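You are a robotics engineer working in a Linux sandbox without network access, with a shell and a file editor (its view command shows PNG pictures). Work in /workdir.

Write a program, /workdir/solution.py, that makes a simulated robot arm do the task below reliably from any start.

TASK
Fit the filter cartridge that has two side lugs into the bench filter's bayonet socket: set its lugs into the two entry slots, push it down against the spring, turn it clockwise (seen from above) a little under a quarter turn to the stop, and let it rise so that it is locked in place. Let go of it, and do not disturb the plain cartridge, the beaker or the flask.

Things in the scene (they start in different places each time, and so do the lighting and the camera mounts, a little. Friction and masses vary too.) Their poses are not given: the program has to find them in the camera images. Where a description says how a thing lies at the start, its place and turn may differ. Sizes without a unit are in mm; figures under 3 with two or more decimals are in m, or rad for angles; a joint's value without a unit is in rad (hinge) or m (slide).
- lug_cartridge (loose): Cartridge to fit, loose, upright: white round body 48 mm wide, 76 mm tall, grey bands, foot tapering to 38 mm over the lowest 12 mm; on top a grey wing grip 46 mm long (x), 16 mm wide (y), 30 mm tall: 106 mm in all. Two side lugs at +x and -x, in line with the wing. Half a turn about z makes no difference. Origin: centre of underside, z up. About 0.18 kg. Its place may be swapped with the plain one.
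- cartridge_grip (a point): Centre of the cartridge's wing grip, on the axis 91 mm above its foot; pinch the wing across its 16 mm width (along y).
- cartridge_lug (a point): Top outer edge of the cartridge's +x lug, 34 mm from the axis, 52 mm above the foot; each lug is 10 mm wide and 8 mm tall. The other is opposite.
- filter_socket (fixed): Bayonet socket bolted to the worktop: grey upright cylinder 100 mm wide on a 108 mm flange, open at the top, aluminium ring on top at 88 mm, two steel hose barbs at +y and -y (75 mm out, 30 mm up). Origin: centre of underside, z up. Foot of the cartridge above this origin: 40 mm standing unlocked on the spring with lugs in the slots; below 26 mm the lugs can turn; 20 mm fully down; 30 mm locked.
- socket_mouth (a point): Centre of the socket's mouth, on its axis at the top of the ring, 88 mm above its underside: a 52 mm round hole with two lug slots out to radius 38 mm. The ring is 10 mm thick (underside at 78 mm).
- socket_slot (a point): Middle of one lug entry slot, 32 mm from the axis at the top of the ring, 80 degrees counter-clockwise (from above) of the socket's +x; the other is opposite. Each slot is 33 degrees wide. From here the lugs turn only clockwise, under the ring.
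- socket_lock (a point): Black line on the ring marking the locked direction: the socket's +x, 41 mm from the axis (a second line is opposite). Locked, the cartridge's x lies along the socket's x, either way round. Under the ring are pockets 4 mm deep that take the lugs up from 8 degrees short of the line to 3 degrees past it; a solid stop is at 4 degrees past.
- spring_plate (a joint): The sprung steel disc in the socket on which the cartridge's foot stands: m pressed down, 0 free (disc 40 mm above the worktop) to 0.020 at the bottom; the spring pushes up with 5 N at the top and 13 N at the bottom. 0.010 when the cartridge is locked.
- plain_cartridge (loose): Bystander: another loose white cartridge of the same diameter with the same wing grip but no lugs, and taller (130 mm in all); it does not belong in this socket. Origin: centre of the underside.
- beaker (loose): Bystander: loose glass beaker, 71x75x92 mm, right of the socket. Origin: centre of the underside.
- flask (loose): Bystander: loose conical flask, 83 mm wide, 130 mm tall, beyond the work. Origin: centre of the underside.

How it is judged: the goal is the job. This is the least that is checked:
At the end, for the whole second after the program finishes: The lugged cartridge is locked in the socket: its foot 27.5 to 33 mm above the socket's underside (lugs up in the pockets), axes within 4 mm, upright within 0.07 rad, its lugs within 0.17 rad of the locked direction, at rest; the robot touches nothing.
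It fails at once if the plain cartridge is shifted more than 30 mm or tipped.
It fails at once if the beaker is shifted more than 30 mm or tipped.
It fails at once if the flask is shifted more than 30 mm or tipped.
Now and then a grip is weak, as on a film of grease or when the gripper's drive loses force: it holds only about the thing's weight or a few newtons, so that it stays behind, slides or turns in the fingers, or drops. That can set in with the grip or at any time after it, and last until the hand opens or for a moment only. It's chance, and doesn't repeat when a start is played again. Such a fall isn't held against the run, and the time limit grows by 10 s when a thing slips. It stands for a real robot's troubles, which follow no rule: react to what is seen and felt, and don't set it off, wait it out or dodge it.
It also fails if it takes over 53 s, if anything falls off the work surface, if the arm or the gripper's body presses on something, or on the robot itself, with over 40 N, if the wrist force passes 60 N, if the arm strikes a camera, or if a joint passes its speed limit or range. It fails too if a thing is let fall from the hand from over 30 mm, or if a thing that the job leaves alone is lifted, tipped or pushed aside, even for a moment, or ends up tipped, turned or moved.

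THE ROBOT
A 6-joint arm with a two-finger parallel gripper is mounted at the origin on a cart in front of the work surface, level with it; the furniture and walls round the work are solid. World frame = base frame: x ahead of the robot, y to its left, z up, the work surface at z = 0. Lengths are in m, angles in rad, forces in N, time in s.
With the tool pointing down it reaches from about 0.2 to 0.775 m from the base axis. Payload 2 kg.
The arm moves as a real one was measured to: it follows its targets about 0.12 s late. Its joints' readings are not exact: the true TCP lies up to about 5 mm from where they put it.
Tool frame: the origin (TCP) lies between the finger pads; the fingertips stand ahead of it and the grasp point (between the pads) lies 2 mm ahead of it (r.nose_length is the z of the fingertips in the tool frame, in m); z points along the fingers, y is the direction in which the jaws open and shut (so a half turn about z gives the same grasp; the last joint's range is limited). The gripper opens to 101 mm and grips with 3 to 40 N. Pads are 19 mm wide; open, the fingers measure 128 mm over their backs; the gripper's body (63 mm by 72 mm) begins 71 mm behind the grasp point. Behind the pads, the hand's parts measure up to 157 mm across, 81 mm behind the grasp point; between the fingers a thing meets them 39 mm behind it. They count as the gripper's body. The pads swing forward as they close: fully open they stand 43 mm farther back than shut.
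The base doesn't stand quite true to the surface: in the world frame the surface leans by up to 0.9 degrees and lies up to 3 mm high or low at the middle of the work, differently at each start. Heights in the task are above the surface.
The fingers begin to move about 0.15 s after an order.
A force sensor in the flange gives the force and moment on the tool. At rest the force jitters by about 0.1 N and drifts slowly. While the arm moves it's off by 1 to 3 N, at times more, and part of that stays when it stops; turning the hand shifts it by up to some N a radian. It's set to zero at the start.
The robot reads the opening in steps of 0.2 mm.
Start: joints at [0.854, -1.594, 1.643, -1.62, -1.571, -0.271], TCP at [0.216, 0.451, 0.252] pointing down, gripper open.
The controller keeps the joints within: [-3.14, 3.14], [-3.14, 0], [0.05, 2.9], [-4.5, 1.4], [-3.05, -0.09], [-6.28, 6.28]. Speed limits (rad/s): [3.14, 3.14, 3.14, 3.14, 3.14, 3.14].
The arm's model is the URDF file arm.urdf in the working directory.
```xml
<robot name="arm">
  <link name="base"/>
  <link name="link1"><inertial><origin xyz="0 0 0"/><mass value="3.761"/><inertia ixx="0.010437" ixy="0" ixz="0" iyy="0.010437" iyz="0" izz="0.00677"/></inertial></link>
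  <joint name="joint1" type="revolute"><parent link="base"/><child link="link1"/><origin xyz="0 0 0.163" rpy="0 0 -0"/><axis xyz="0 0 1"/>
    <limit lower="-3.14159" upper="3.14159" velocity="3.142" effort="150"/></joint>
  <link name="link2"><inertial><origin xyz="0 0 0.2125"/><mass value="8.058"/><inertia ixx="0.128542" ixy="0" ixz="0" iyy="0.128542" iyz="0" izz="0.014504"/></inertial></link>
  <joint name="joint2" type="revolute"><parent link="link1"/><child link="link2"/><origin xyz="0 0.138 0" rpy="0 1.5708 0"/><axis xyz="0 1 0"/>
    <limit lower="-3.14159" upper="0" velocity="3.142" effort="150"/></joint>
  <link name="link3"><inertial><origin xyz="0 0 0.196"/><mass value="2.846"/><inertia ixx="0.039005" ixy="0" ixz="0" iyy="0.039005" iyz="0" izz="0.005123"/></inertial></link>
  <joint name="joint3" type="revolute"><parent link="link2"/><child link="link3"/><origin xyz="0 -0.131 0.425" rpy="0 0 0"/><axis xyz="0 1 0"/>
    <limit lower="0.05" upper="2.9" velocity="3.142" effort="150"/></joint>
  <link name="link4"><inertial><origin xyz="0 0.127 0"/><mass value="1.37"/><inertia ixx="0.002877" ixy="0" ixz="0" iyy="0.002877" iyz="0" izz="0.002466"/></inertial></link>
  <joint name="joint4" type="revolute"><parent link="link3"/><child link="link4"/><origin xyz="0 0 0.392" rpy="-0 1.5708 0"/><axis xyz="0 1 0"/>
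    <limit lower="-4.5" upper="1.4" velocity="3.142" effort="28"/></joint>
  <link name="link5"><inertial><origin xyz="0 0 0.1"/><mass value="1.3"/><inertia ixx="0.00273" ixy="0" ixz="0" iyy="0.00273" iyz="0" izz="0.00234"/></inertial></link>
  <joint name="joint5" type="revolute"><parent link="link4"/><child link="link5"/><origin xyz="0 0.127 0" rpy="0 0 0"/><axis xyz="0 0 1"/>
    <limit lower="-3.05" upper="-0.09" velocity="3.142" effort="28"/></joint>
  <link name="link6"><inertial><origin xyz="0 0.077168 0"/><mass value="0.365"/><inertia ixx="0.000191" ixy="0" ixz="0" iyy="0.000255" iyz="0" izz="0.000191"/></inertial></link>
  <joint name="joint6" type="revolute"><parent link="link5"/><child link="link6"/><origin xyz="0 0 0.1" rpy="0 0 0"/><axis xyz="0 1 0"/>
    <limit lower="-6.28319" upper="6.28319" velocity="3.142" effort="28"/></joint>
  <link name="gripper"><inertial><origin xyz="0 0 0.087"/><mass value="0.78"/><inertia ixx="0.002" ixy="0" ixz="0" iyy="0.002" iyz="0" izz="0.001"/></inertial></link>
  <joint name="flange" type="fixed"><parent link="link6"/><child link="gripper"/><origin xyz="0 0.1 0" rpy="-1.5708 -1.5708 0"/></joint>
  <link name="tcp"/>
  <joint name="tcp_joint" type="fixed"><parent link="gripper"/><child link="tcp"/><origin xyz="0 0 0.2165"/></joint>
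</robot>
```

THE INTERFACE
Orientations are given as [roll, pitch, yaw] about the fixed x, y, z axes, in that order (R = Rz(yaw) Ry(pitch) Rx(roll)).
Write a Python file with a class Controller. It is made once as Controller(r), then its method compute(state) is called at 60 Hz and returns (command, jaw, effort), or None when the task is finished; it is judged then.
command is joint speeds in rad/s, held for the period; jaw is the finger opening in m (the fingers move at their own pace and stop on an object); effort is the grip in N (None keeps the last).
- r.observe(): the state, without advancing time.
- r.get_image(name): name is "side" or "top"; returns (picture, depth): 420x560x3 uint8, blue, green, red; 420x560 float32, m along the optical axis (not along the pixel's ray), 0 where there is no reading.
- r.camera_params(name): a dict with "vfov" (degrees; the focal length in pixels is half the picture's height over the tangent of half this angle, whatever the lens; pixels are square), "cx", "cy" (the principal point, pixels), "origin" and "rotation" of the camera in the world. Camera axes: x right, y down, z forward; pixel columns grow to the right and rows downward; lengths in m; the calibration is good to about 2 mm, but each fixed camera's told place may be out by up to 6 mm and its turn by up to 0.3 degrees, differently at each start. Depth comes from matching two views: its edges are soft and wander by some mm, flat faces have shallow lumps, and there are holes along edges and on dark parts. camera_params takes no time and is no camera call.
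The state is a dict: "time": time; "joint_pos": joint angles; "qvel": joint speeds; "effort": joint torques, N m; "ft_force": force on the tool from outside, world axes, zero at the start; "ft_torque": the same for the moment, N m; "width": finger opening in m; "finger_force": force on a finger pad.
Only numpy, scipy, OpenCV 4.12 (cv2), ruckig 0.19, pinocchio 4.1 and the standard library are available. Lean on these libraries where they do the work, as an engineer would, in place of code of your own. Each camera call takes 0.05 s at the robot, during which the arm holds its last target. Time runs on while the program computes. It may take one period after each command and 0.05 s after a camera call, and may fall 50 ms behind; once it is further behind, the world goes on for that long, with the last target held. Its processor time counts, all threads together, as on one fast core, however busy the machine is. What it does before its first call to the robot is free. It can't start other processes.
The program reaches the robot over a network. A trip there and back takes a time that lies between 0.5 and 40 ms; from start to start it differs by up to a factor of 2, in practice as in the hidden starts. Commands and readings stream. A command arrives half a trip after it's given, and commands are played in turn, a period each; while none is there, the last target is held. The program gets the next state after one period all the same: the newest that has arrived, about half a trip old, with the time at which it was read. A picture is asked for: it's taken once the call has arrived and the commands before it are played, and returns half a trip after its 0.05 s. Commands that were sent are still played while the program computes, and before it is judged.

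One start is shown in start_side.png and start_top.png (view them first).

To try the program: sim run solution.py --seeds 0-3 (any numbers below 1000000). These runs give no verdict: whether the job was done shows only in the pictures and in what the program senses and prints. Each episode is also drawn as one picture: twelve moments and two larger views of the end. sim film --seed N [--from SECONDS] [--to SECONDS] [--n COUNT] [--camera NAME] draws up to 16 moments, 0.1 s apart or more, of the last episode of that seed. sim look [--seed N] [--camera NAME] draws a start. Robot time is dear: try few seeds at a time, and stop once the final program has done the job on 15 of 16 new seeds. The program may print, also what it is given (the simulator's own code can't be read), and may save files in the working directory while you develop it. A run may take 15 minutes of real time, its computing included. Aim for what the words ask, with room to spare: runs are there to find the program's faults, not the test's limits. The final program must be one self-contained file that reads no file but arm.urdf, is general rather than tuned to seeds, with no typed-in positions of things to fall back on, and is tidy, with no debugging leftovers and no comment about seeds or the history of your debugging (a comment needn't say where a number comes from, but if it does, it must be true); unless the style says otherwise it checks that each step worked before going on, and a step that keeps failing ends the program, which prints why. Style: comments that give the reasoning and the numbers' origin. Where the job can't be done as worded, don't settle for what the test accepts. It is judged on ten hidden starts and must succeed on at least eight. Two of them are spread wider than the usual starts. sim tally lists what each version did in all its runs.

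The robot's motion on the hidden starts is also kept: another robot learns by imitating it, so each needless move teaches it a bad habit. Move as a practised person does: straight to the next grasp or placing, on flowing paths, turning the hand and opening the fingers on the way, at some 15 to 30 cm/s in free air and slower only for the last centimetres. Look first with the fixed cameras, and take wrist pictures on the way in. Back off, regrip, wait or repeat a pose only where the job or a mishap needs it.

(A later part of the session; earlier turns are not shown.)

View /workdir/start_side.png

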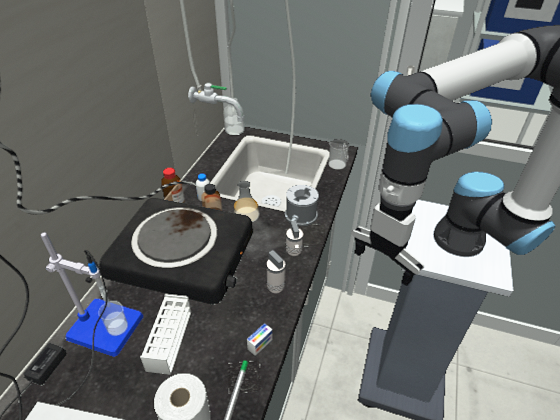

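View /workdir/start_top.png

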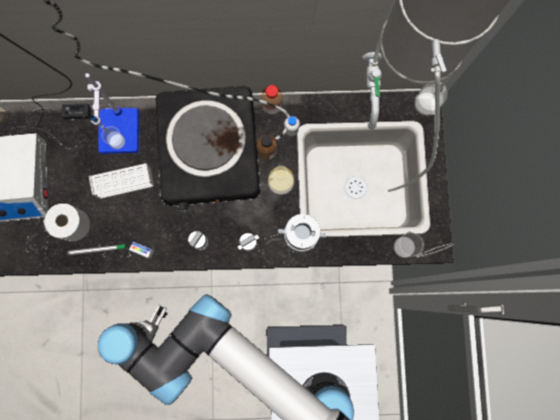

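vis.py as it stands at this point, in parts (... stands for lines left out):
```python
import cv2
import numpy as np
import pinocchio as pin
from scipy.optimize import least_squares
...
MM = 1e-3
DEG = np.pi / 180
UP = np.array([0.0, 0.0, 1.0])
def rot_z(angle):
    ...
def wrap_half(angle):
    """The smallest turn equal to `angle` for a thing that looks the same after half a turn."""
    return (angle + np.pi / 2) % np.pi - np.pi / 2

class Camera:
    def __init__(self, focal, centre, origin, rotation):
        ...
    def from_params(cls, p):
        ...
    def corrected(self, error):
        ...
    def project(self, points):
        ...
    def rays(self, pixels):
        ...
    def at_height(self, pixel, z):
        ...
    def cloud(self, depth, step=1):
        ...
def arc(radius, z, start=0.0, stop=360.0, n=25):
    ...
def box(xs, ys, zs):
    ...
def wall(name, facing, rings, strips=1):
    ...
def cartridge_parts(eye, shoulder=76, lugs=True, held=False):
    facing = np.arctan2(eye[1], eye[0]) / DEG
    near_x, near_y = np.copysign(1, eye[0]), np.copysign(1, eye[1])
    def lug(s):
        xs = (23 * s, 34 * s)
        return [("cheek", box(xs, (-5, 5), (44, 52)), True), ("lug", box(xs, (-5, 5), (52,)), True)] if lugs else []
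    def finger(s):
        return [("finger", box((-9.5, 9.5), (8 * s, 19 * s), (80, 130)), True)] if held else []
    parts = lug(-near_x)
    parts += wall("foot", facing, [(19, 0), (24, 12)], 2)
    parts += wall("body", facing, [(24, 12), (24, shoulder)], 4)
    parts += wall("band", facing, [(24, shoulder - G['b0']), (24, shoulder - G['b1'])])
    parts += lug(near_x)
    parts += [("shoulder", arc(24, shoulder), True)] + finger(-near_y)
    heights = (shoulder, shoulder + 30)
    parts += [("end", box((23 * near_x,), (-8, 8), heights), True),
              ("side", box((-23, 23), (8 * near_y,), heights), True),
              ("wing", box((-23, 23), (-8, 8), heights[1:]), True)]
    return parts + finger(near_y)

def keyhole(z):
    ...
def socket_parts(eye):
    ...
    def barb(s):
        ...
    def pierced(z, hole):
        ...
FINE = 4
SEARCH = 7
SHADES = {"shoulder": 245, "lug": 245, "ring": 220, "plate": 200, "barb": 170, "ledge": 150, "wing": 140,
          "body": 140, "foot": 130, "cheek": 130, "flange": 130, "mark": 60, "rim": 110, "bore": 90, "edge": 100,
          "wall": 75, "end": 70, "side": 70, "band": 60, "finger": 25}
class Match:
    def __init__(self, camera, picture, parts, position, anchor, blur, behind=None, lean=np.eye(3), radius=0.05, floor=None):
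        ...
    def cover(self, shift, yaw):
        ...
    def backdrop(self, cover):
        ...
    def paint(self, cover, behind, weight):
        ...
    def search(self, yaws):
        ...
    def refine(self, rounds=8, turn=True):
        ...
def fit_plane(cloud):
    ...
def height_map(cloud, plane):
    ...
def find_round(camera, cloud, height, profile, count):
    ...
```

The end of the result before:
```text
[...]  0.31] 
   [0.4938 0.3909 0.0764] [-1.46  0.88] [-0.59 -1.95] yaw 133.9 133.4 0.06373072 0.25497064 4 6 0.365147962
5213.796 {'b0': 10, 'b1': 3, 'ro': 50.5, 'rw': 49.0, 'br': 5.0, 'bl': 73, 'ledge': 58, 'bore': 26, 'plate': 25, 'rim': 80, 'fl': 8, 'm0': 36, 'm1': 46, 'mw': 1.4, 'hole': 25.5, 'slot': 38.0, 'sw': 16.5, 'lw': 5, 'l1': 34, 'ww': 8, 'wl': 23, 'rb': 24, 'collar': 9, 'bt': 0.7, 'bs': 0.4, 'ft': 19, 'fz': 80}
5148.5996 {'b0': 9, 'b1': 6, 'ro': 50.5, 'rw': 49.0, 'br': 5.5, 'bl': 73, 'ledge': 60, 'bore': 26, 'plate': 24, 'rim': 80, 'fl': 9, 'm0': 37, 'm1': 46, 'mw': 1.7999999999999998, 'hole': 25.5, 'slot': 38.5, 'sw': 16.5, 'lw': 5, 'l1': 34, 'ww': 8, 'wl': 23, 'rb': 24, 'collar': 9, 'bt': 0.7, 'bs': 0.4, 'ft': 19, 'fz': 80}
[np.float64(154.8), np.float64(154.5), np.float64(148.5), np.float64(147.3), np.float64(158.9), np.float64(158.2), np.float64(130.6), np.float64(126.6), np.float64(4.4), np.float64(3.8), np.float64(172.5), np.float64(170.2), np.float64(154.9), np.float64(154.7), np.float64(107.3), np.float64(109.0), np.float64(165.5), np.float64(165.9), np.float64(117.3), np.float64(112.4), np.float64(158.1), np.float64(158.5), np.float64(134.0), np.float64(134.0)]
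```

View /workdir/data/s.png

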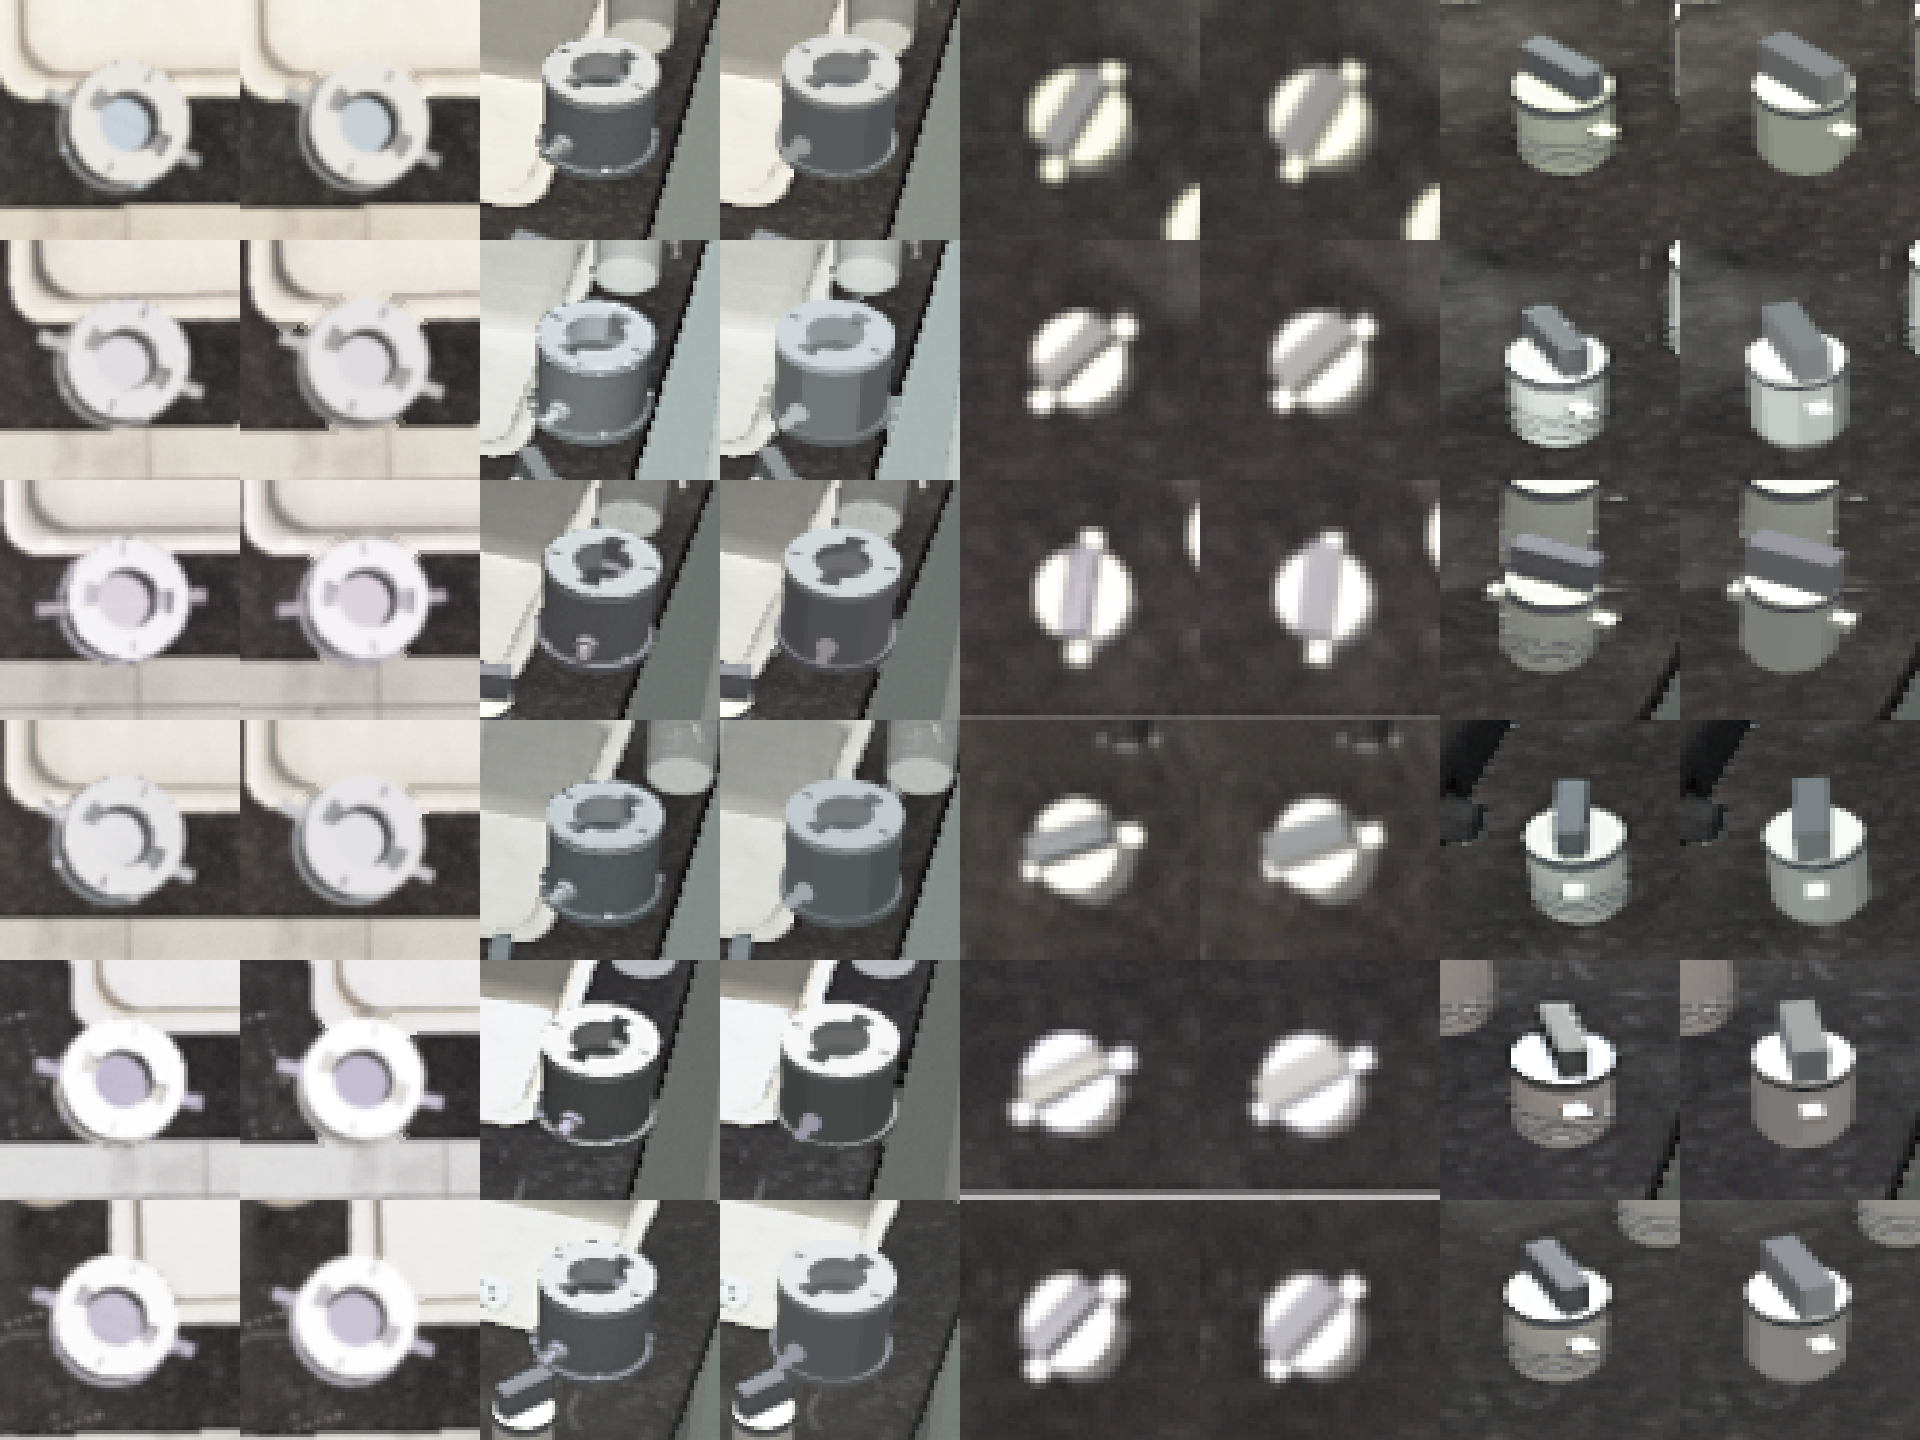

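```bash
cd /workdir; python3 - <<'E'
import re
s=open('vis.py').read()
s=re.sub(r"G=dict\(.*\)\n","G=dict(b0=7,b1=1,ro=50,rw=49,br=5.5,bl=74,ledge=60,bore=26,plate=24,rim=80,fl=8,m0=36,m1=46,mw=1.5,hole=26,slot=38,sw=16.5,lw=5,l1=34,ww=7,wl=22,wh=30,sh=0,rb=24,rs=24,collar=9,bt=.7,bs=.4,ft=19,fz=80,br2=24)\n",s)
s=s.replace("(shoulder, shoulder + 30)","(shoulder+G['sh'], shoulder + G['wh'])").replace("(23 * near_x,), (-8, 8)","(G['wl'] * near_x,), (-G['ww'], G['ww'])").replace("(-23, 23), (8 * near_y,)","(-G['wl'], G['wl']), (G['ww'] * near_y,)").replace("(-23, 23), (-8, 8)","(-G['wl'], G['wl']), (-G['ww'], G['ww'])")
s=s.replace("arc(24, shoulder)","arc(G['rs'], shoulder+G['sh'])").replace("[(24, 12), (24, shoulder)]","[(G['rb'], 12), (G['rb'], shoulder+G['sh'])]").replace("(-5, 5)","(-G['lw'], G['lw'])").replace("34 * s","G['l1'] * s").replace("(24, shoulder - G['b0']), (24,","(G['br2'], shoulder - G['b0']), (G['br2'],")
open('vis.py','w').write(s)
s=open('t1.py').read()
s=re.sub(r"in dict\(bt.*\)\.items","in dict(ww=.5,wl=.5,wh=1,sh=.5,b0=1,b1=1,rs=.5,rb=.5,br2=.5,lw=.5,l1=.5).items",s).replace("range(2)","range(3)").replace("        m.blur","        if i%4<2: continue\n        m.blur")
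open('t1.py','w').write(s)
E
OMP_NUM_THREADS=1 python3 t1.py 1 | tail -4
cat > cap.py <<'E'
from vis import *
import pickle,glob
from scipy.optimize import minimize
M=pin.buildModelFromUrdf('arm.urdf');D=M.createData()
obs=[]
for fn in sorted(glob.glob('data/g_*')):
    d=pickle.load(open(fn,'rb')); pin.framesForwardKinematics(M,D,d['state']['joint_pos']); T=D.oMi[5].copy()
    for n in('top','side'):
        C=Camera.from_params(d[n+'_p']); im=d[n][0][0].astype(np.float32)
        c=C.project(T.act(np.array([0,-.045,.1]))).astype(int)
        b=(im[...,0]-im[...,2])/(im[...,0]+im[...,2]+20)
        b=cv2.resize(b[c[1]-40:c[1]+40,c[0]-40:c[0]+40],None,fx=4,fy=4)
        _,l=cv2.connectedComponents(cv2.morphologyEx((b>.1).astype('u1'),cv2.MORPH_OPEN,np.ones((9,9),'u1'))); m=(l==l[160,160]).astype('u1')
        ct=max(cv2.findContours(m,0,1)[0],key=len)[:,0]; ct=(ct+.5)/4-.5+c-40
        obs.append((C,T,ct))
print(T)
def cap(p):
    r1,h1,r2,h2,r3,h3,sl,r4,h4=p
    lo=arc(r3,h3,n=49); lo[:,2]+=sl*lo[:,1]
    P=np.vstack([arc(r1,h1,n=49),arc(r2,h2,n=49),arc(r4,h4,n=49),lo])*MM
    return np.c_[P[:,0],-P[:,2],P[:,1]+.1]
A=np.linspace(0,2*np.pi,36,endpoint=False); N=np.c_[np.cos(A),np.sin(A)]
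def res(p,out=False):
    r=[];S=[]
    for C,T,ct in obs:
        e=(ct@N.T).max(0)+.12-(C.project(cap(p)@T.rotation.T+T.translation)@N.T).max(0)
        s=np.linalg.lstsq(N,e,rcond=None)[0]; r+=[e-N@s,s*.05];S.append(s)
    return np.array(S) if out else np.concatenate(r)
o=least_squares(res,[28,55,37,46,39,25,-.3,34,52],diff_step=1e-3); print(o.x.round(2),np.std(o.fun)); print(res(o.x,True).round(1).reshape(-1,4))
E
python3 cap.py
```

View /workdir/data/s.png

```text
1404.2166 {'b0': 9, 'b1': 2, 'ro': 50, 'rw': 49, 'br': 5.5, 'bl': 74, 'ledge': 60, 'bore': 26, 'plate': 24, 'rim': 80, 'fl': 8, 'm0': 36, 'm1': 46, 'mw': 1.5, 'hole': 26, 'slot': 38, 'sw': 16.5, 'lw': 5.0, 'l1': 34.0, 'ww': 6.5, 'wl': 22.0, 'wh': 29, 'sh': 2.0, 'rb': 23.5, 'rs': 24.0, 'collar': 9, 'bt': 0.7, 'bs': 0.4, 'ft': 19, 'fz': 80, 'br2': 24.5}
1359.9487 {'b0': 10, 'b1': 2, 'ro': 50, 'rw': 49, 'br': 5.5, 'bl': 74, 'ledge': 60, 'bore': 26, 'plate': 24, 'rim': 80, 'fl': 8, 'm0': 36, 'm1': 46, 'mw': 1.5, 'hole': 26, 'slot': 38, 'sw': 16.5, 'lw': 5.5, 'l1': 34.5, 'ww': 6.5, 'wl': 22.0, 'wh': 29, 'sh': 1.0, 'rb': 23.5, 'rs': 24.5, 'collar': 9, 'bt': 0.7, 'bs': 0.4, 'ft': 19, 'fz': 80, 'br2': 24.0}
1354.9578 {'b0': 10, 'b1': 2, 'ro': 50, 'rw': 49, 'br': 5.5, 'bl': 74, 'ledge': 60, 'bore': 26, 'plate': 24, 'rim': 80, 'fl': 8, 'm0': 36, 'm1': 46, 'mw': 1.5, 'hole': 26, 'slot': 38, 'sw': 16.5, 'lw': 5.5, 'l1': 34.5, 'ww': 6.0, 'wl': 22.0, 'wh': 29, 'sh': 0.0, 'rb': 23.5, 'rs': 24.5, 'collar': 9, 'bt': 0.7, 'bs': 0.4, 'ft': 19, 'fz': 80, 'br2': 24.5}
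[np.float64(155.0), np.float64(154.3), np.float64(148.4), np.float64(148.1), np.float64(158.8), np.float64(158.2), np.float64(130.7), np.float64(131.8), np.float64(4.6), np.float64(3.4), np.float64(172.4), np.float64(171.3), np.float64(155.1), np.float64(154.5), np.float64(107.3), np.float64(106.5), np.float64(165.3), np.float64(165.9), np.float64(116.6), np.float64(117.1), np.float64(158.0), np.float64(158.7), np.float64(133.9), np.float64(134.0)]
  R =
     0.75372  3.54552e-07     0.657196
   -0.657196 -5.18258e-06      0.75372
 3.67321e-06           -1 -3.67321e-06
  p = 0.149855 0.375761 0.568489

[29.98 53.67 35.68 53.56 38.84 24.07 -0.45 31.94 57.87] 0.29695482823808556
[[-2.1  1.8  0.2  2.1]
 [-0.2 -2.1 -3.8  6.2]
 [ 3.   0.3  0.6  1.5]
 [ 0.2 -2.5 -0.2  6.2]
 [ 0.7 -0.7  0.4  2.7]
 [-1.   0.9 -1.6  2.2]]
```

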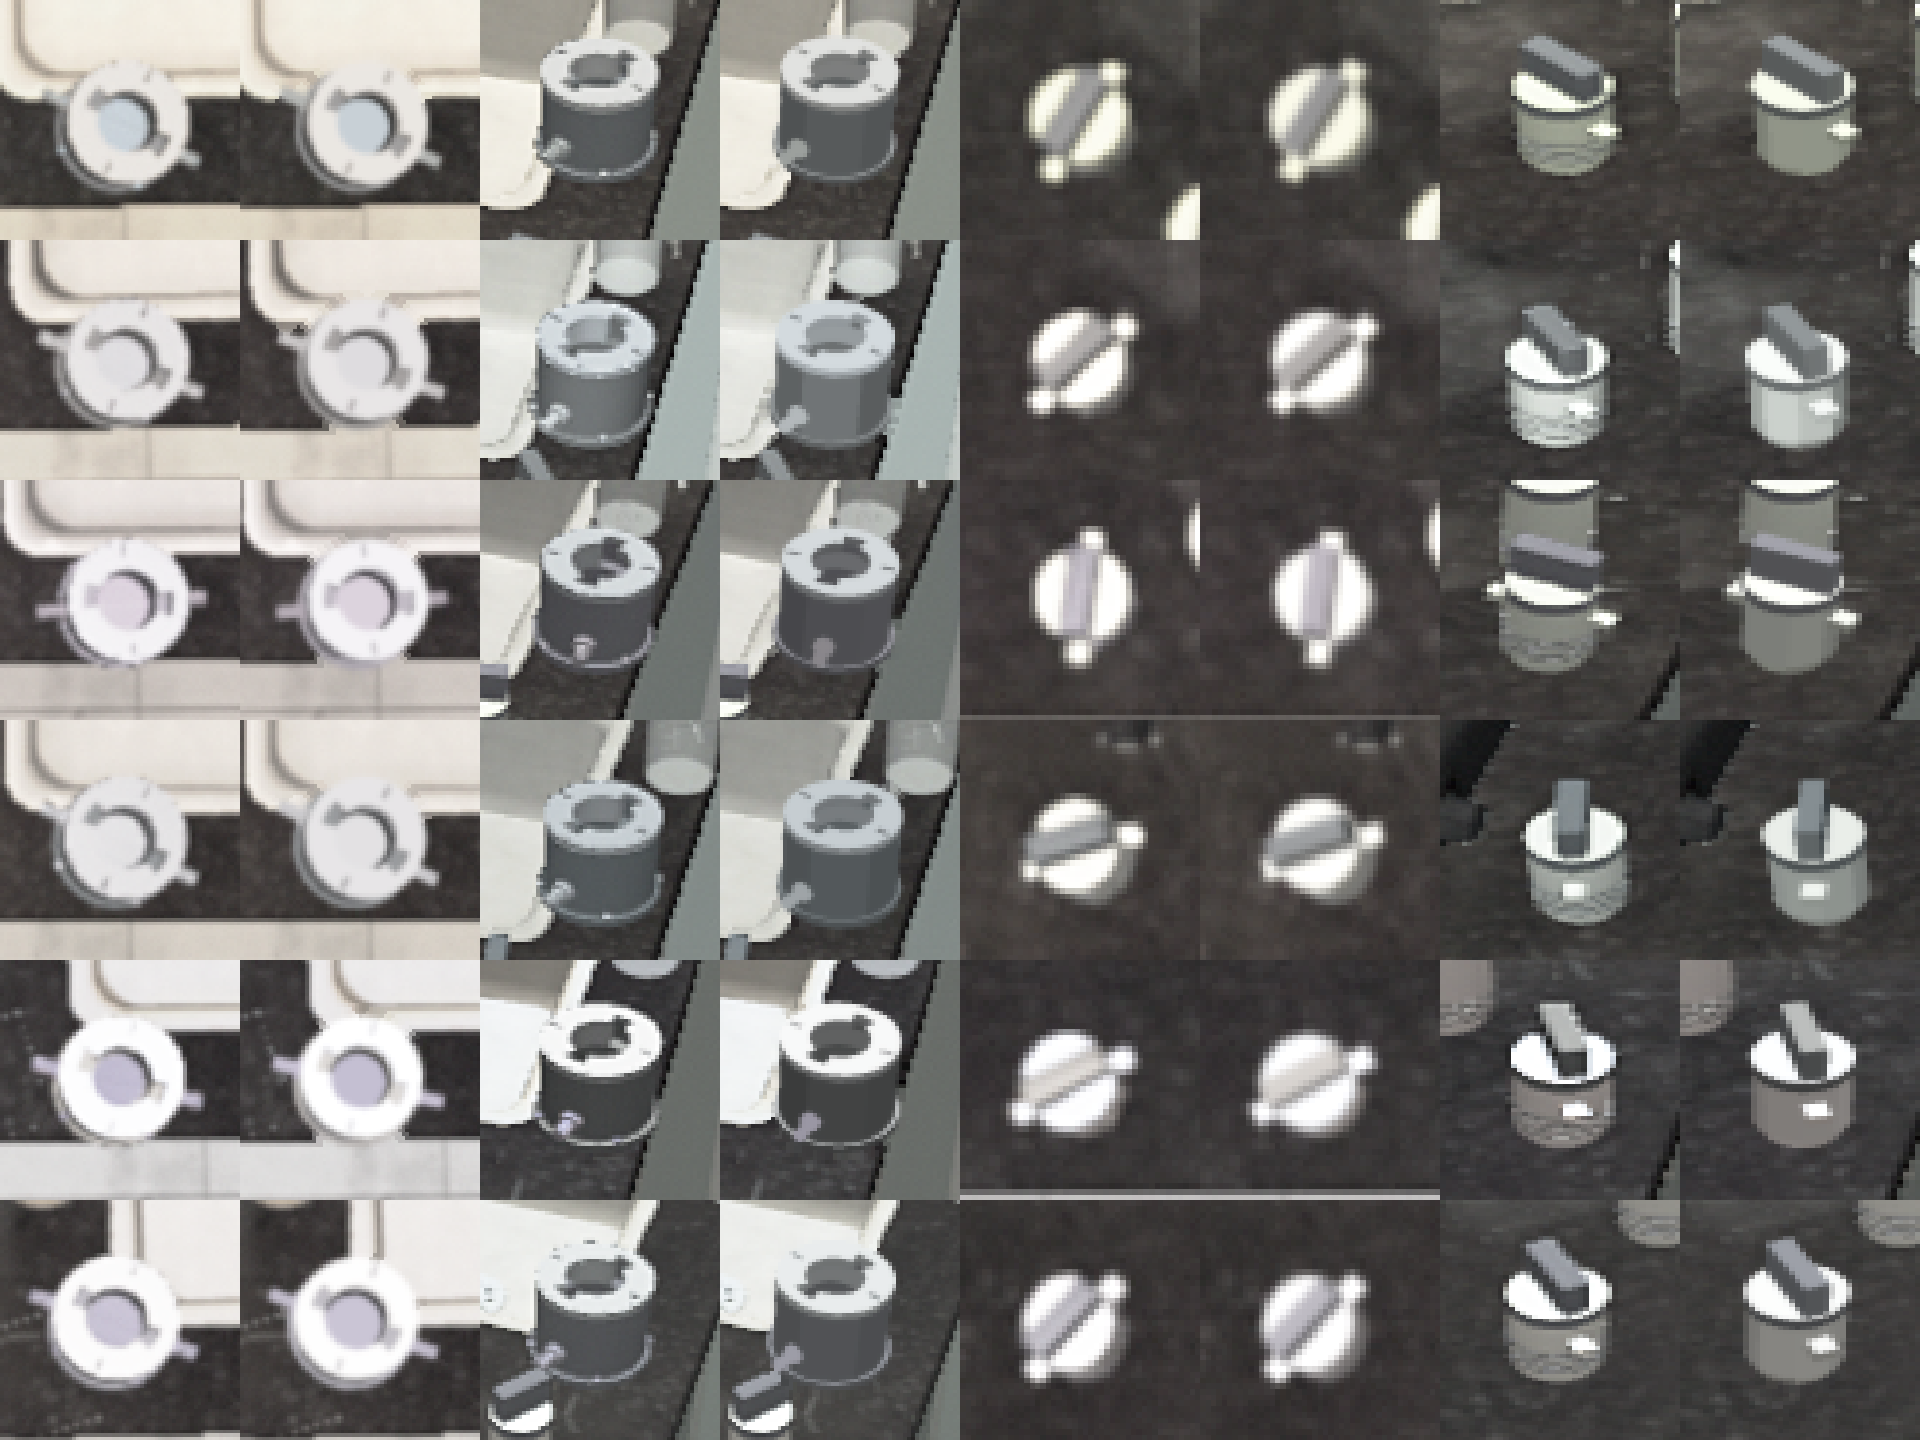

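```bash
cd /workdir; cat > part1.py <<'E'
"""Fit the lugged filter cartridge into its bayonet socket.

Seeing:   drawn models of the things are matched to the two cameras' pictures, and one least-squares
          fit ties the cameras, the arm and the bench together (class Cell).
Moving:   overlapping jerk-limited strokes in free air, force-guided motion in the socket.
Checking: every step is checked by finger width, wrist force or a picture. After a mishap the program
          looks where the cartridge is and goes on from there.

Lengths are in m, except in the drawn models, which are in mm like the task's description.
"""
from functools import partial

import cv2
import numpy as np
import pinocchio as pin
import ruckig
from scipy.optimize import least_squares

cv2.setNumThreads(1)

MM = 1e-3
DEG = np.pi / 180
DT = 1 / 60
UP = np.array([0.0, 0.0, 1.0])

# From the task's description. "Foot" heights are those of the cartridge's underside above the bench.
SHOULDER = 76 * MM          # top of the lugged cartridge's body, where the wing begins
PLAIN_SHOULDER = 100 * MM   # 130 mm in all, less the 30 mm wing
RING = 88 * MM
FOOT_LUGS_ON_RING = 44 * MM  # the lugs' undersides are 44 mm above the foot
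FOOT_ON_SPRING = 40 * MM
FOOT_LOCKED = 30 * MM
FOOT_TURNING = 26 * MM
FOOT_BOTTOM = 20 * MM
SLOT_ANGLE = 80 * DEG       # angles are counter-clockwise from the lock line
STOP_ANGLE = -4 * DEG
POCKET_ANGLE = 2.5 * DEG    # middle of the pocket, which spans +8 to -3 degrees
WING_WIDTH = 16 * MM


def rot_z(angle):
    return pin.rpy.rpyToMatrix(0.0, 0.0, float(angle))


def wrap_half(angle):
    """The smallest turn equal to `angle` for a thing that looks the same after half a turn."""
    return (angle + np.pi / 2) % np.pi - np.pi / 2


def dead_band(vector, band):
    size = np.linalg.norm(vector)
    return vector * max(size - band, 0.0) / max(size, 1e-9)


# ---------------------------------------------------------------------------------------- pictures

class Camera:
    """A pinhole camera."""

    def __init__(self, focal, centre, origin, rotation):
        self.focal, self.centre, self.origin, self.rotation = focal, centre, origin, rotation

    @classmethod
    def from_params(cls, p):
        return cls(210 / np.tan(p["vfov"] * DEG / 2), np.array([p["cx"], p["cy"]]),
                   np.array(p["origin"], float), pin.rpy.rpyToMatrix(np.array(p["rotation"], float)))

    def corrected(self, error):
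        return Camera(self.focal, self.centre, self.origin + error[:3], pin.exp3(error[3:]) @ self.rotation)

    def project(self, points):
        local = (points - self.origin) @ self.rotation
        return local[..., :2] / local[..., 2:] * self.focal + self.centre

    def rays(self, pixels):
        xy = (pixels - self.centre) / self.focal
        return np.concatenate([xy, np.ones_like(xy[..., :1])], -1) @ self.rotation.T

    def at_height(self, pixel, z):
        ray = self.rays(pixel)
        return self.origin + ray * (z - self.origin[2]) / ray[2]

    def cloud(self, depth, step=1):
        """World points of every step-th pixel; NaN where the depth has a hole."""
        v, u = np.mgrid[:depth.shape[0]:step, :depth.shape[1]:step]
        d = depth[::step, ::step, None]
        return self.origin + self.rays(np.stack([u, v], -1)) * np.where(d > 0, d, np.nan)


def arc(radius, z, start=0.0, stop=360.0, n=25):
    a = np.linspace(start, stop, n) * DEG
    return np.stack([radius * np.cos(a), radius * np.sin(a), np.full(n, float(z))], 1)


def box(xs, ys, zs):
    return np.array([[x, y, z] for x in xs for y in ys for z in zs], float)


def wall(name, eye, lower, upper, strips=1):
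    """The half of a round wall that faces the eye, in strips so that each can take its own shade."""
    edges = np.arctan2(eye[1], eye[0]) / DEG + np.linspace(-90, 90, strips + 1)
    return [(f"{name}{i}", np.vstack([arc(*lower, a, b, 9), arc(*upper, b, a, 9)]), False)
            for i, (a, b) in enumerate(zip(edges, edges[1:]))]


# A drawn model is a list of (name, points in mm, draw their convex hull?) in painting order, far to near.
# Sizes that the task doesn't give (band, ledge, rim, barbs, the wing as it shows) were fitted to pictures.

def cartridge_parts(eye, shoulder=SHOULDER / MM, lugs=True, held=False):
    near_x, near_y = np.copysign(1, eye[:2])

    def lug(s):
        xs = (23 * s, 34 * s)
        return [("cheek", box(xs, (-5, 5), (44, 52)), True), ("lug", box(xs, (-5, 5), (52,)), True)] * lugs

    def finger(s):
        return [("finger", box((-8, 8), (8 * s, 18 * s), (81, 112)), True)] * held

    heights = (shoulder, shoulder + 29)
    return (lug(-near_x) + wall("foot", eye, (19, 0), (23.5, 12), 2)
            + wall("body", eye, (23.5, 12), (23.5, shoulder), 4)
            + wall("band", eye, (24.5, shoulder - 10), (24.5, shoulder - 2)) + lug(near_x)
            + [("shoulder", arc(24.5, shoulder), True)] + finger(-near_y)
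            + [("end", box((22 * near_x,), (-6.5, 6.5), heights), True),
               ("side", box((-22, 22), (6.5 * near_y,), heights), True),
               ("wing", box((-22, 22), (-6.5, 6.5), heights[1:]), True)] + finger(near_y))


def plain_parts(eye):
    return cartridge_parts(eye, PLAIN_SHOULDER / MM, lugs=False)


def socket_parts(eye):
    near = np.copysign(1, eye[1])

    def barb(s):
        return [("barb", np.vstack([arc(radius, y * s, n=9) for y in ys])[:, [0, 2, 1]] + 30 * UP, True)
                for radius, ys in ((9, (50, 54)), (5.5, (54, 74)))]

    def keyhole(z):
        return np.vstack([piece for a in (80, 260) for piece in
                          (arc(38, z, a - 16.5, a + 16.5, 4), arc(26, z, a + 16.5, a + 163.5, 11))])

    def pierced(hole):
        return np.vstack([arc(50, hole[0, 2], n=37), hole, hole[:1]])

    return (wall("wall", eye, (54, 0), (54, 8)) + [("flange", arc(54, 8), True)] + barb(-near)
            + [("bore", np.vstack([arc(49, 8), arc(49, 88)]), True), ("plate", arc(24, 40), True),
               ("ledge", pierced(arc(26, 60)), False), ("edge", pierced(keyhole(78)), False)]
            + wall("wall", eye, (49, 8), (49, 80), 3) + wall("rim", eye, (50, 80), (50, 88)) + barb(near)
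            + [("ring", pierced(keyhole(88)), False)]
            + [("mark", box((36 * s, 46 * s), (-1.5, 1.5), (88,)), True) for s in (1, -1)])


class Match:
    """Matches a drawn model, standing near `position`, to a picture.

    A pixel spans 2 to 3 mm and the depth is too soft at edges, so the pose comes from the colour picture:
    first by correlation with rough shades, then to a fraction of a pixel with each part's colour left
    free, which makes the result independent of the lighting. It gives `yaw`, and `pixel`, where the
    point `anchor` up the model's axis appears.
    """
    FINE = 4    # drawn this many times finer than the picture
    RANGE = 8   # pixels searched each way; the two cameras' errors together come to about 20 mm
    BLUR = {"top": 0.7, "side": 0.4}   # pixels, fitted to pictures
    SHADES = {"shoulder": 245, "lug": 245, "ring": 220, "plate": 200, "barb": 170, "ledge": 150, "wing": 140,
              "body": 140, "foot": 130, "cheek": 130, "flange": 130, "rim": 110, "edge": 100, "bore": 90,
              "wall": 75, "end": 70, "side": 70, "band": 60, "mark": 60, "finger": 25}

    def __init__(self, cell, view, picture, parts, position, anchor, behind=None):
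        """`behind` is an earlier picture without the thing, if there is one."""
        self.camera, self.lean, self.blur = cell.camera(view), cell.lean(), self.BLUR[view]
        self.parts, self.position, self.anchor = parts, position, anchor
        sample = parts(UP)
        points = np.vstack([part[1] for part in sample])
        radius, top = np.hypot(points[:, 0], points[:, 1]).max(), points[:, 2].max()
        extent = self.camera.project(position + np.vstack([arc(radius, 0), arc(radius, top)]) * MM)
        self.corner = extent.min(0).astype(int) - self.RANGE - 1
        w, h = extent.max(0).astype(int) + self.RANGE + 3 - self.corner
        window = np.ix_(np.clip(self.corner[1] + np.arange(h), 0, picture.shape[0] - 1),
                        np.clip(self.corner[0] + np.arange(w), 0, picture.shape[1] - 1))
        self.patch = picture[window].astype(np.float32)
        self.behind = None if behind is None else behind[window].astype(np.float32)
        self.names = ["behind"] + sorted({part[0] for part in sample})
        self.shades = np.array([self.SHADES[name.rstrip("0123")] for name in self.names[1:]], np.float32)
        rows, columns = np.arange(h * self.FINE) // self.FINE, np.arange(w * self.FINE) // self.FINE
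        self.bins = (rows[:, None] * w + columns).ravel() * len(self.names)

    def cover(self, shift, yaw):
        """The share of each pixel that each part covers."""
        h, w = self.patch.shape[:2]
        rotation = self.lean @ rot_z(yaw)
        parts = self.parts((self.camera.origin - self.position) @ rotation)
        pixels = self.camera.project(self.position + np.vstack([part[1] for part in parts]) @ rotation.T * MM)
        pixels = np.rint(((pixels + shift - self.corner + 0.5) * self.FINE - 0.5) * 16).astype(np.int32)
        labels = np.zeros((h * self.FINE, w * self.FINE), np.uint8)
        for name, points, convex in parts:
            outline, pixels = pixels[:len(points)], pixels[len(points):]
            cv2.fillPoly(labels, [cv2.convexHull(outline) if convex else outline], self.names.index(name), shift=4)
        count = np.bincount(self.bins + labels.ravel(), minlength=h * w * len(self.names))
        return cv2.GaussianBlur(count.astype(np.float32).reshape(h, w, -1) / self.FINE ** 2, (5, 5), self.blur)

    def backdrop(self, cover):
        """What lies behind the thing: known, or else taken from the nearest pixel beside it."""
        if self.behind is not None:
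            return self.behind
        hidden = cv2.dilate((cover[..., 0] < 0.9).astype(np.uint8), np.ones((3, 3), np.uint8))
        _, nearest = cv2.distanceTransformWithLabels(hidden, cv2.DIST_L2, 3, labelType=cv2.DIST_LABEL_PIXEL)
        return self.patch[hidden == 0][nearest - 1]

    def search(self, yaws):
        """Best yaw and whole-pixel shift; `score` is their correlation."""
        grey = self.patch.mean(2)
        self.score, self.yaw, self.shift = -np.inf, yaws[0], np.zeros(2)
        for yaw in yaws:
            cover = self.cover(np.zeros(2), yaw)[self.RANGE:-self.RANGE, self.RANGE:-self.RANGE]
            drawn = cover[..., 1:] @ self.shades + cover[..., 0] * 60
            scores = cv2.matchTemplate(grey, drawn, cv2.TM_CCOEFF_NORMED, mask=(cover[..., 0] < 0.5).astype(np.uint8))
            _, peak, _, where = cv2.minMaxLoc(np.nan_to_num(scores, posinf=0.0, neginf=0.0))
            if peak > self.score:
                self.score, self.yaw, self.shift = peak, yaw, np.array(where, float) - self.RANGE
        return self

    def refine(self, turn=True):
        """Gauss-Newton on shift and yaw, with little weight on pixels the model can't explain."""
        weight = np.ones(self.patch.shape[:2], np.float32)
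        for _ in range(6):
            cover = self.cover(self.shift, self.yaw)
            behind = self.backdrop(cover)
            shares = cover[..., 1:].reshape(weight.size, -1)
            weighted = shares.T * weight.ravel()
            own = (self.patch - cover[..., :1] * behind).reshape(-1, 3)
            colours = np.linalg.solve(weighted @ shares + 0.05 * np.eye(len(weighted)),
                                      weighted @ own + 0.05 * self.shades[:, None]).astype(np.float32)
            error = self.patch - cover[..., 1:] @ colours - cover[..., :1] * behind
            weight = 1 / (1 + (error ** 2).mean(2) / 25 ** 2)
            changes = [-np.gradient(cover, axis=1), -np.gradient(cover, axis=0)]
            if turn:
                changes.append((self.cover(self.shift, self.yaw + 3 * DEG)
                                - self.cover(self.shift, self.yaw - 3 * DEG)) / 6)
            jacobian = np.stack([(c[..., 1:] @ colours + c[..., :1] * behind).ravel() for c in changes])
            weighted = jacobian * np.repeat(weight.ravel(), 3)
            step = np.linalg.solve(weighted @ jacobian.T + np.eye(len(changes)), weighted @ error.ravel())
            self.shift = self.shift + np.clip(step[:2], -1, 1)
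            self.yaw += np.clip(step[2:], -6, 6).sum() * DEG
            if np.abs(step[:2]).max() < 0.04 and np.abs(step[2:]).sum() < 0.2:
                break
        self.pixel = self.camera.project(self.position + self.lean[:, 2] * self.anchor) + self.shift
        self.brightness = dict(zip(self.names[1:], colours.mean(1)))
        self.drawn = self.patch - error
        return self


def wrist_cap():
    """Outline of the blue cap above the hand, in link 5's frame; fitted to pictures of the arm."""
    rim = arc(38.8, 19.5, n=49)
    rim[:, 2] -= 0.45 * rim[:, 1]
    x, y, z = np.vstack([arc(31.9, 53.3, n=49), arc(35.7, 49.0, n=49), rim]).T * MM
    return np.stack([x, -z, y + 0.1], 1)


CAP = wrist_cap()
CAP_CENTRE = CAP.mean(0)


def find_cap(camera, picture, link5):
    """The pixel of CAP_CENTRE, or None if the blue blob there hasn't the cap's outline."""
    centre = camera.project(link5.act(CAP_CENTRE))
    patch = cv2.getRectSubPix(picture, (81, 81), tuple(np.rint(centre))).astype(np.float32)
    blue = cv2.resize((patch[..., 0] - patch[..., 2]) / (patch[..., 0] + patch[..., 2] + 20), None, fx=3, fy=3)
    level = np.median(blue[110:132, 110:132])
    mask = cv2.morphologyEx((blue > level / 2).astype(np.uint8), cv2.MORPH_OPEN, np.ones((7, 7), np.uint8))
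    labels = cv2.connectedComponents(mask)[1]
    if level < 0.08 or labels[121, 121] == 0:
        return None
    blob = cv2.convexHull(cv2.findNonZero((labels == labels[121, 121]).astype(np.uint8)))[:, 0]
    blob = (blob + 0.5) / 3 - 40.5 + np.rint(centre)
    drawn = camera.project(CAP @ link5.rotation.T + link5.translation)
    directions = arc(1, 0, n=37)[:-1, :2]
    gap = (blob @ directions.T).max(0) - (drawn @ directions.T).max(0)
    shift = np.linalg.lstsq(directions, gap, rcond=None)[0]
    return centre + shift if np.std(gap - directions @ shift) < 0.7 else None


def bench_points(cloud):
    """Three well-spread points of the plane fitted to the bench top."""
    points = cloud.reshape(-1, 3)
    points = points[(np.abs(points[:, 2]) < 0.025) & (np.hypot(points[:, 0], points[:, 1]) < 0.85)]
    rows = np.c_[points[:, :2], np.ones(len(points))]
    keep = np.ones(len(points), bool)
    for band in (12 * MM, 8 * MM, 6 * MM, 6 * MM):
        plane = np.linalg.lstsq(rows[keep], points[keep, 2], rcond=None)[0]
        keep = np.abs(rows @ plane - points[:, 2]) < band
    spread = np.linalg.cholesky(2 * np.cov(points[keep, :2].T))
    xy = points[keep, :2].mean(0) + arc(1, 0, n=4)[:3, :2] @ spread.T
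    return np.c_[xy, xy @ plane[:2] + plane[2]]


# Height profiles seen from above: (inner radius, outer radius, height), in mm. They keep clear of
# the edges, which the depth camera smears; over a cartridge it mixes the wing with the shoulder.
SOCKET_PROFILE = [(0, 17, 42), (32, 43, 85), (60, 68, 0)]
LUGGED_PROFILE = [(0, 14, 95), (36, 42, 0)]
PLAIN_PROFILE = [(0, 14, 119), (36, 42, 0)]


def find_round(camera, points, profile, count):
    """Pixels of the `count` places within reach that best show a height profile, best first."""
    known = np.isfinite(points[..., 2]).astype(np.float32)
    height = np.clip(np.nan_to_num(points[..., 2]), 0, 0.2).astype(np.float32) / MM
    pixel_size = (camera.origin[2] - RING) / camera.focal / MM
    n = int(profile[-1][1] / pixel_size) + 1
    radius = np.hypot(*np.mgrid[-n:n + 1, -n:n + 1]) * pixel_size
    cost = np.zeros_like(height)
    for inner, outer, level in profile:
        kernel = ((radius >= inner) & (radius <= outer)).astype(np.float32)
        miss = np.minimum(np.abs(height - level), 50) * known
        cost += (cv2.filter2D(miss, -1, kernel) + 50) / (cv2.filter2D(known, -1, kernel) + 1)
    in_reach = (np.hypot(points[..., 0], points[..., 1]) < 0.775).astype(np.float32)
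    cost[cv2.blur(in_reach, (5, 5)) < 0.2] = np.inf
    found = []
    for _ in range(count):
        v, u = np.unravel_index(cost.argmin(), cost.shape)
        found.append(np.array([u, v], float))
        cv2.circle(cost, (int(u), int(v)), int(40 / pixel_size), np.inf, -1)
    return found


# ---------------------------------------------------------------------------------------- geometry

class Arm:
    """Kinematics from the URDF."""

    def __init__(self):
        self.model = pin.buildModelFromUrdf("arm.urdf")
        self.data = self.model.createData()
        self.frame = self.model.getFrameId("tcp")

    def tcp(self, q):
        pin.framesForwardKinematics(self.model, self.data, q)
        return self.data.oMf[self.frame].copy()

    def link5(self, q):
        pin.forwardKinematics(self.model, self.data, q)
        return self.data.oMi[5].copy()

    def solve(self, target, q, steps=2):
        """Newton steps from a nearby q."""
        for _ in range(steps):
            error = pin.log6(self.tcp(q).actInv(target)).vector
            jacobian = pin.computeFrameJacobian(self.model, self.data, q, self.frame, pin.LOCAL)
            q = q + np.linalg.solve(jacobian.T @ jacobian + 1e-6 * np.eye(6), jacobian.T @ error)
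        return q


class Cell:
    """One least-squares estimate of the cameras' errors, the joints' offsets, the bench and the things.

    The foot has 2 mm of play in the socket, but each camera may be out by over 10 mm and the TCP by 5.
    Those errors stay the same through a run, so they mostly cancel once both cameras have seen the
    things and the arm itself (its blue cap, and later the cartridge in the hand).
    """
    # Standard deviations: about half the bounds that the task gives; the things' places are left free.
    SPREAD = {"top": [3 * MM] * 3 + [0.15 * DEG] * 3, "side": [3 * MM] * 3 + [0.15 * DEG] * 3,
              "joints": [0.0025] * 6, "bench": [0.5 * DEG, 0.5 * DEG, 5 * MM],
              "socket": [1.0, 1.0], "plain": [1.0, 1.0], "lugged": [1.0, 1.0],
              "slide": [0.7 * MM, 0.3 * MM, 0.5 * MM]}

    def __init__(self, arm, cameras):
        self.arm, self.told = arm, cameras
        self.value = {name: np.zeros(len(spread)) for name, spread in self.SPREAD.items()}
        self.sightings = []   # functions that return a misfit, in standard deviations

    def camera(self, view):
        return self.told[view].corrected(self.value[view])

    def lean(self):
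        slope_x, slope_y, _ = self.value["bench"]
        return pin.exp3(np.array([slope_y, -slope_x, 0.0]))

    def height(self, points):
        slope, level = self.value["bench"][:2], self.value["bench"][2]
        return points[..., 2] - points[..., :2] @ slope - level

    def above(self, xy, height=0.0):
        """The point at a height over the bench, along its normal."""
        slope_x, slope_y, level = self.value["bench"]
        return np.array([xy[0] - slope_x * height, xy[1] - slope_y * height,
                         slope_x * xy[0] + slope_y * xy[1] + level + height])

    def place(self, thing, height=0.0):
        return self.above(self.value[thing], height)

    def tcp(self, q):
        return self.arm.tcp(q + self.value["joints"])

    def link5(self, q):
        return self.arm.link5(q + self.value["joints"])

    def saw(self, view, point, pixel, spread):
        """Note that `point()` appeared at a pixel."""
        self.sightings.append(lambda: (self.camera(view).project(point()) - pixel) / spread)

    def saw_bench(self, view, depth):
        camera = self.told[view]
        local = (bench_points(camera.cloud(depth, 4)) - camera.origin) @ camera.rotation

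        def misfit():
            true = self.camera(view)
            return self.height(true.origin + local @ true.rotation.T) / (1.5 * MM)
        self.sightings.append(misfit)

    def saw_cap(self, view, picture, q):
        pixel = find_cap(self.camera(view), picture, self.link5(q))
        if pixel is not None:
            self.saw(view, lambda: self.link5(q).act(CAP_CENTRE), pixel, 0.6)

    def solve(self):
        spread = np.concatenate(list(self.SPREAD.values()))
        ends = np.cumsum([len(s) for s in self.SPREAD.values()])[:-1]

        def misfits(x):
            self.value = dict(zip(self.SPREAD, np.split(x * spread, ends)))
            return np.concatenate([x] + [sighting() for sighting in self.sightings])

        start = np.concatenate(list(self.value.values())) / spread
        self.misfit = misfits(least_squares(misfits, start, x_scale="jac", max_nfev=3, ftol=0.02).x)
E
cat > t2.py <<'E'
from part1 import *
import pickle,glob,time
np.set_printoptions(linewidth=200,precision=1,suppress=True)
for fn in sorted(glob.glob('data/g_*')):
    d=pickle.load(open(fn,'rb')); t=time.process_time(); q=d['state']['joint_pos']
    cell=Cell(Arm(),{n:Camera.from_params(d[n+'_p']) for n in('top','side')})
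    for n in('top','side'): cell.saw_bench(n,d[n][0][1]); cell.saw_cap(n,d[n][0][0],q)
    cell.solve(); t1=time.process_time()-t
    C=cell.camera('top'); P=C.cloud(d['top'][0][1]); P[...,2]=cell.height(P)
    for nm,prof,parts,anc in(('socket',SOCKET_PROFILE,socket_parts,RING),('lugged',LUGGED_PROFILE,cartridge_parts,SHOULDER),('plain',PLAIN_PROFILE,plain_parts,PLAIN_SHOULDER)):
        f=find_round(C,P,prof,1); p=cell.above(C.at_height(f[0],anc))
        m=Match(cell,'top',d['top'][0][0],parts,p,anc).search(np.arange(0,180,12)*DEG).refine()
        cell.value[nm]=C.at_height(m.pixel,p[2]+anc)[:2]
        m2=Match(cell,'side',d['side'][0][0],parts,cell.place(nm),anc).search([m.yaw]).refine()
        print(nm,round(m.score,2),round(m2.score,2),m2.shift,np.array([m.yaw,m2.yaw])/DEG,end='; ')
        cell.saw('top',partial(cell.place,nm,anc),m.pixel,.25);cell.saw('side',partial(cell.place,nm,anc),m2.pixel,.3)
    t2=time.process_time();cell.solve()
    print('\n',t1,time.process_time()-t2,time.process_time()-t); print(cell.misfit[:21],'\n',cell.misfit[30:])
E
OMP_NUM_THREADS=1 python3 t2.py
```

```text
socket 0.92 0.92 [ 0.1 -1.5] [154.8 154.2]; lugged 0.92 0.93 [ 0.3 -1.8] [148.2 148.6]; plain 0.91 0.92 [ 0.3 -1.9] [168.  169.2]; 
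 0.014113374999999984 0.00901532100000002 0.27017288100000003
[ 0.6 -0.7  0.4 -1.1 -0.6 -0.2  0.1  0.4  0.1  0.9 -0.3  0.1  0.3  0.3  0.4  0.1 -0.   0.  -1.2  0.   0.9] 
 [-0.2 -0.  -0.1 -0.1 -0.2 -0.6  0.3  0.3  0.  -0.4 -0.1 -0.1  0.2 -0.1  0.1  0.  -0.   0.2  0.2  0.1 -0.2  0.3]
socket 0.9 0.89 [-1.3  2.5] [159.  158.4]; lugged 0.87 0.83 [-0.8  1.9] [130.8 130.8]; plain 0.9 0.76 [-0.9  2.1] [123.7 124. ]; 
 0.009574950999999943 0.010224632000000011 0.28036952299999995
[-0.5  0.1 -1.2  0.   0.3  0.8 -0.5 -1.2  0.6 -1.4  0.5 -0.9 -0.2  0.3 -0.2 -0.   0.  -0.   0.5  1.3 -0.2] 
 [ 0.   0.6 -0.2  0.5  0.4  0.4 -0.4  0.2 -0.   0.1 -0.2 -0.3  0.4 -0.2 -0.1  0.1 -0.1 -0.1 -0.1  0.1 -0.  -0.2]
socket 0.85 0.94 [-0.2 -0. ] [4.5 3.5]; lugged 0.8 0.89 [-0.7 -0. ] [172.5 170.8]; plain 0.89 0.76 [-0.8 -0.2] [13.  12.5]; 
 0.012845784999999998 0.010377011999999963 0.307708985
[ 0.1  0.9  0.1  0.3 -0.2 -0.2  0.2  0.6  0.4  0.2  0.6  0.2 -0.1 -0.7 -0.2 -0.1  0.  -0.   1.3  0.  -1.6] 
 [ 0.7  0.2 -0.6 -0.4  0.4 -0.  -0.7 -0.3 -0.5  0.2  0.2  0.4 -0.6  0.2 -0.1 -0.2  0.2 -0.  -0.1 -0.5  0.6  0.2]
socket 0.89 0.92 [0.4 1.5] [155.1 154.4]; lugged 0.94 0.9 [1.7 1. ] [107.4 107. ]; plain 0.93 0.9 [1.  1.2] [99.1 99.2]; 
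 0.012228834999999938 0.010773702000000052 0.3037132410000001
[-0.7  0.1 -1.2 -0.   0.5  0.7  0.5 -0.1  1.2 -1.1 -0.2 -0.2 -0.   0.1  0.1  0.   0.  -0.  -0.2  0.7  0.3] 
 [-0.2  0.5  0.3 -0.   0.2  0.  -0.  -0.4 -0.1 -0.1 -0.1 -0.3  0.5  0.   0.   0.3 -0.3 -0.1  0.   0.  -0.   0. ]
socket 0.79 0.93 [-0.5  0.9] [165.3 165.9]; lugged 0.78 0.9 [0.1 0.1] [117.  115.8]; plain 0.81 0.84 [-0.2  0.5] [143.2 143.4]; 
 0.011842213999999851 0.009109480000000003 0.28538164899999985
[-0.1 -0.1  0.9 -0.1 -0.1  0.4  0.4 -0.2 -0.4 -0.2  0.1 -0.1  0.2  0.1  0.1  0.  -0.  -0.  -0.1  1.5 -0.7] 
 [-0.1 -0.3 -0.2  0.1  0.2  0.3  0.1  0.1 -0.2 -0.1 -0.3 -0.3  0.5 -0.4  0.3  0.2 -0.3  0.4 -0.   0.  -0.  -0.1]
socket 0.85 0.94 [-0.7 -1.2] [158.  158.3]; lugged 0.87 0.89 [ 0.  -1.3] [133.8 133.9]; plain 0.86 0.86 [-0.2 -1.3] [54.9 53. ]; 
 0.010765622000000086 0.009127590999999935 0.2537797529999999
[ 0.3 -0.4 -0.1 -0.6 -0.7  0.4 -0.2  0.7  0.4  0.5  0.1 -0.5 -0.   0.2  0.3  0.1  0.  -0.  -0.9 -0.2  0.9] 
 [-0.1  0.1  0.2 -0.2  0.2 -0.7  0.3 -0.1 -0.1 -0.3 -0.1 -0.5  0.7  0.2  0.1  0.3 -0.3 -0.1  0.2  0.1 -0.2  0.4]
```

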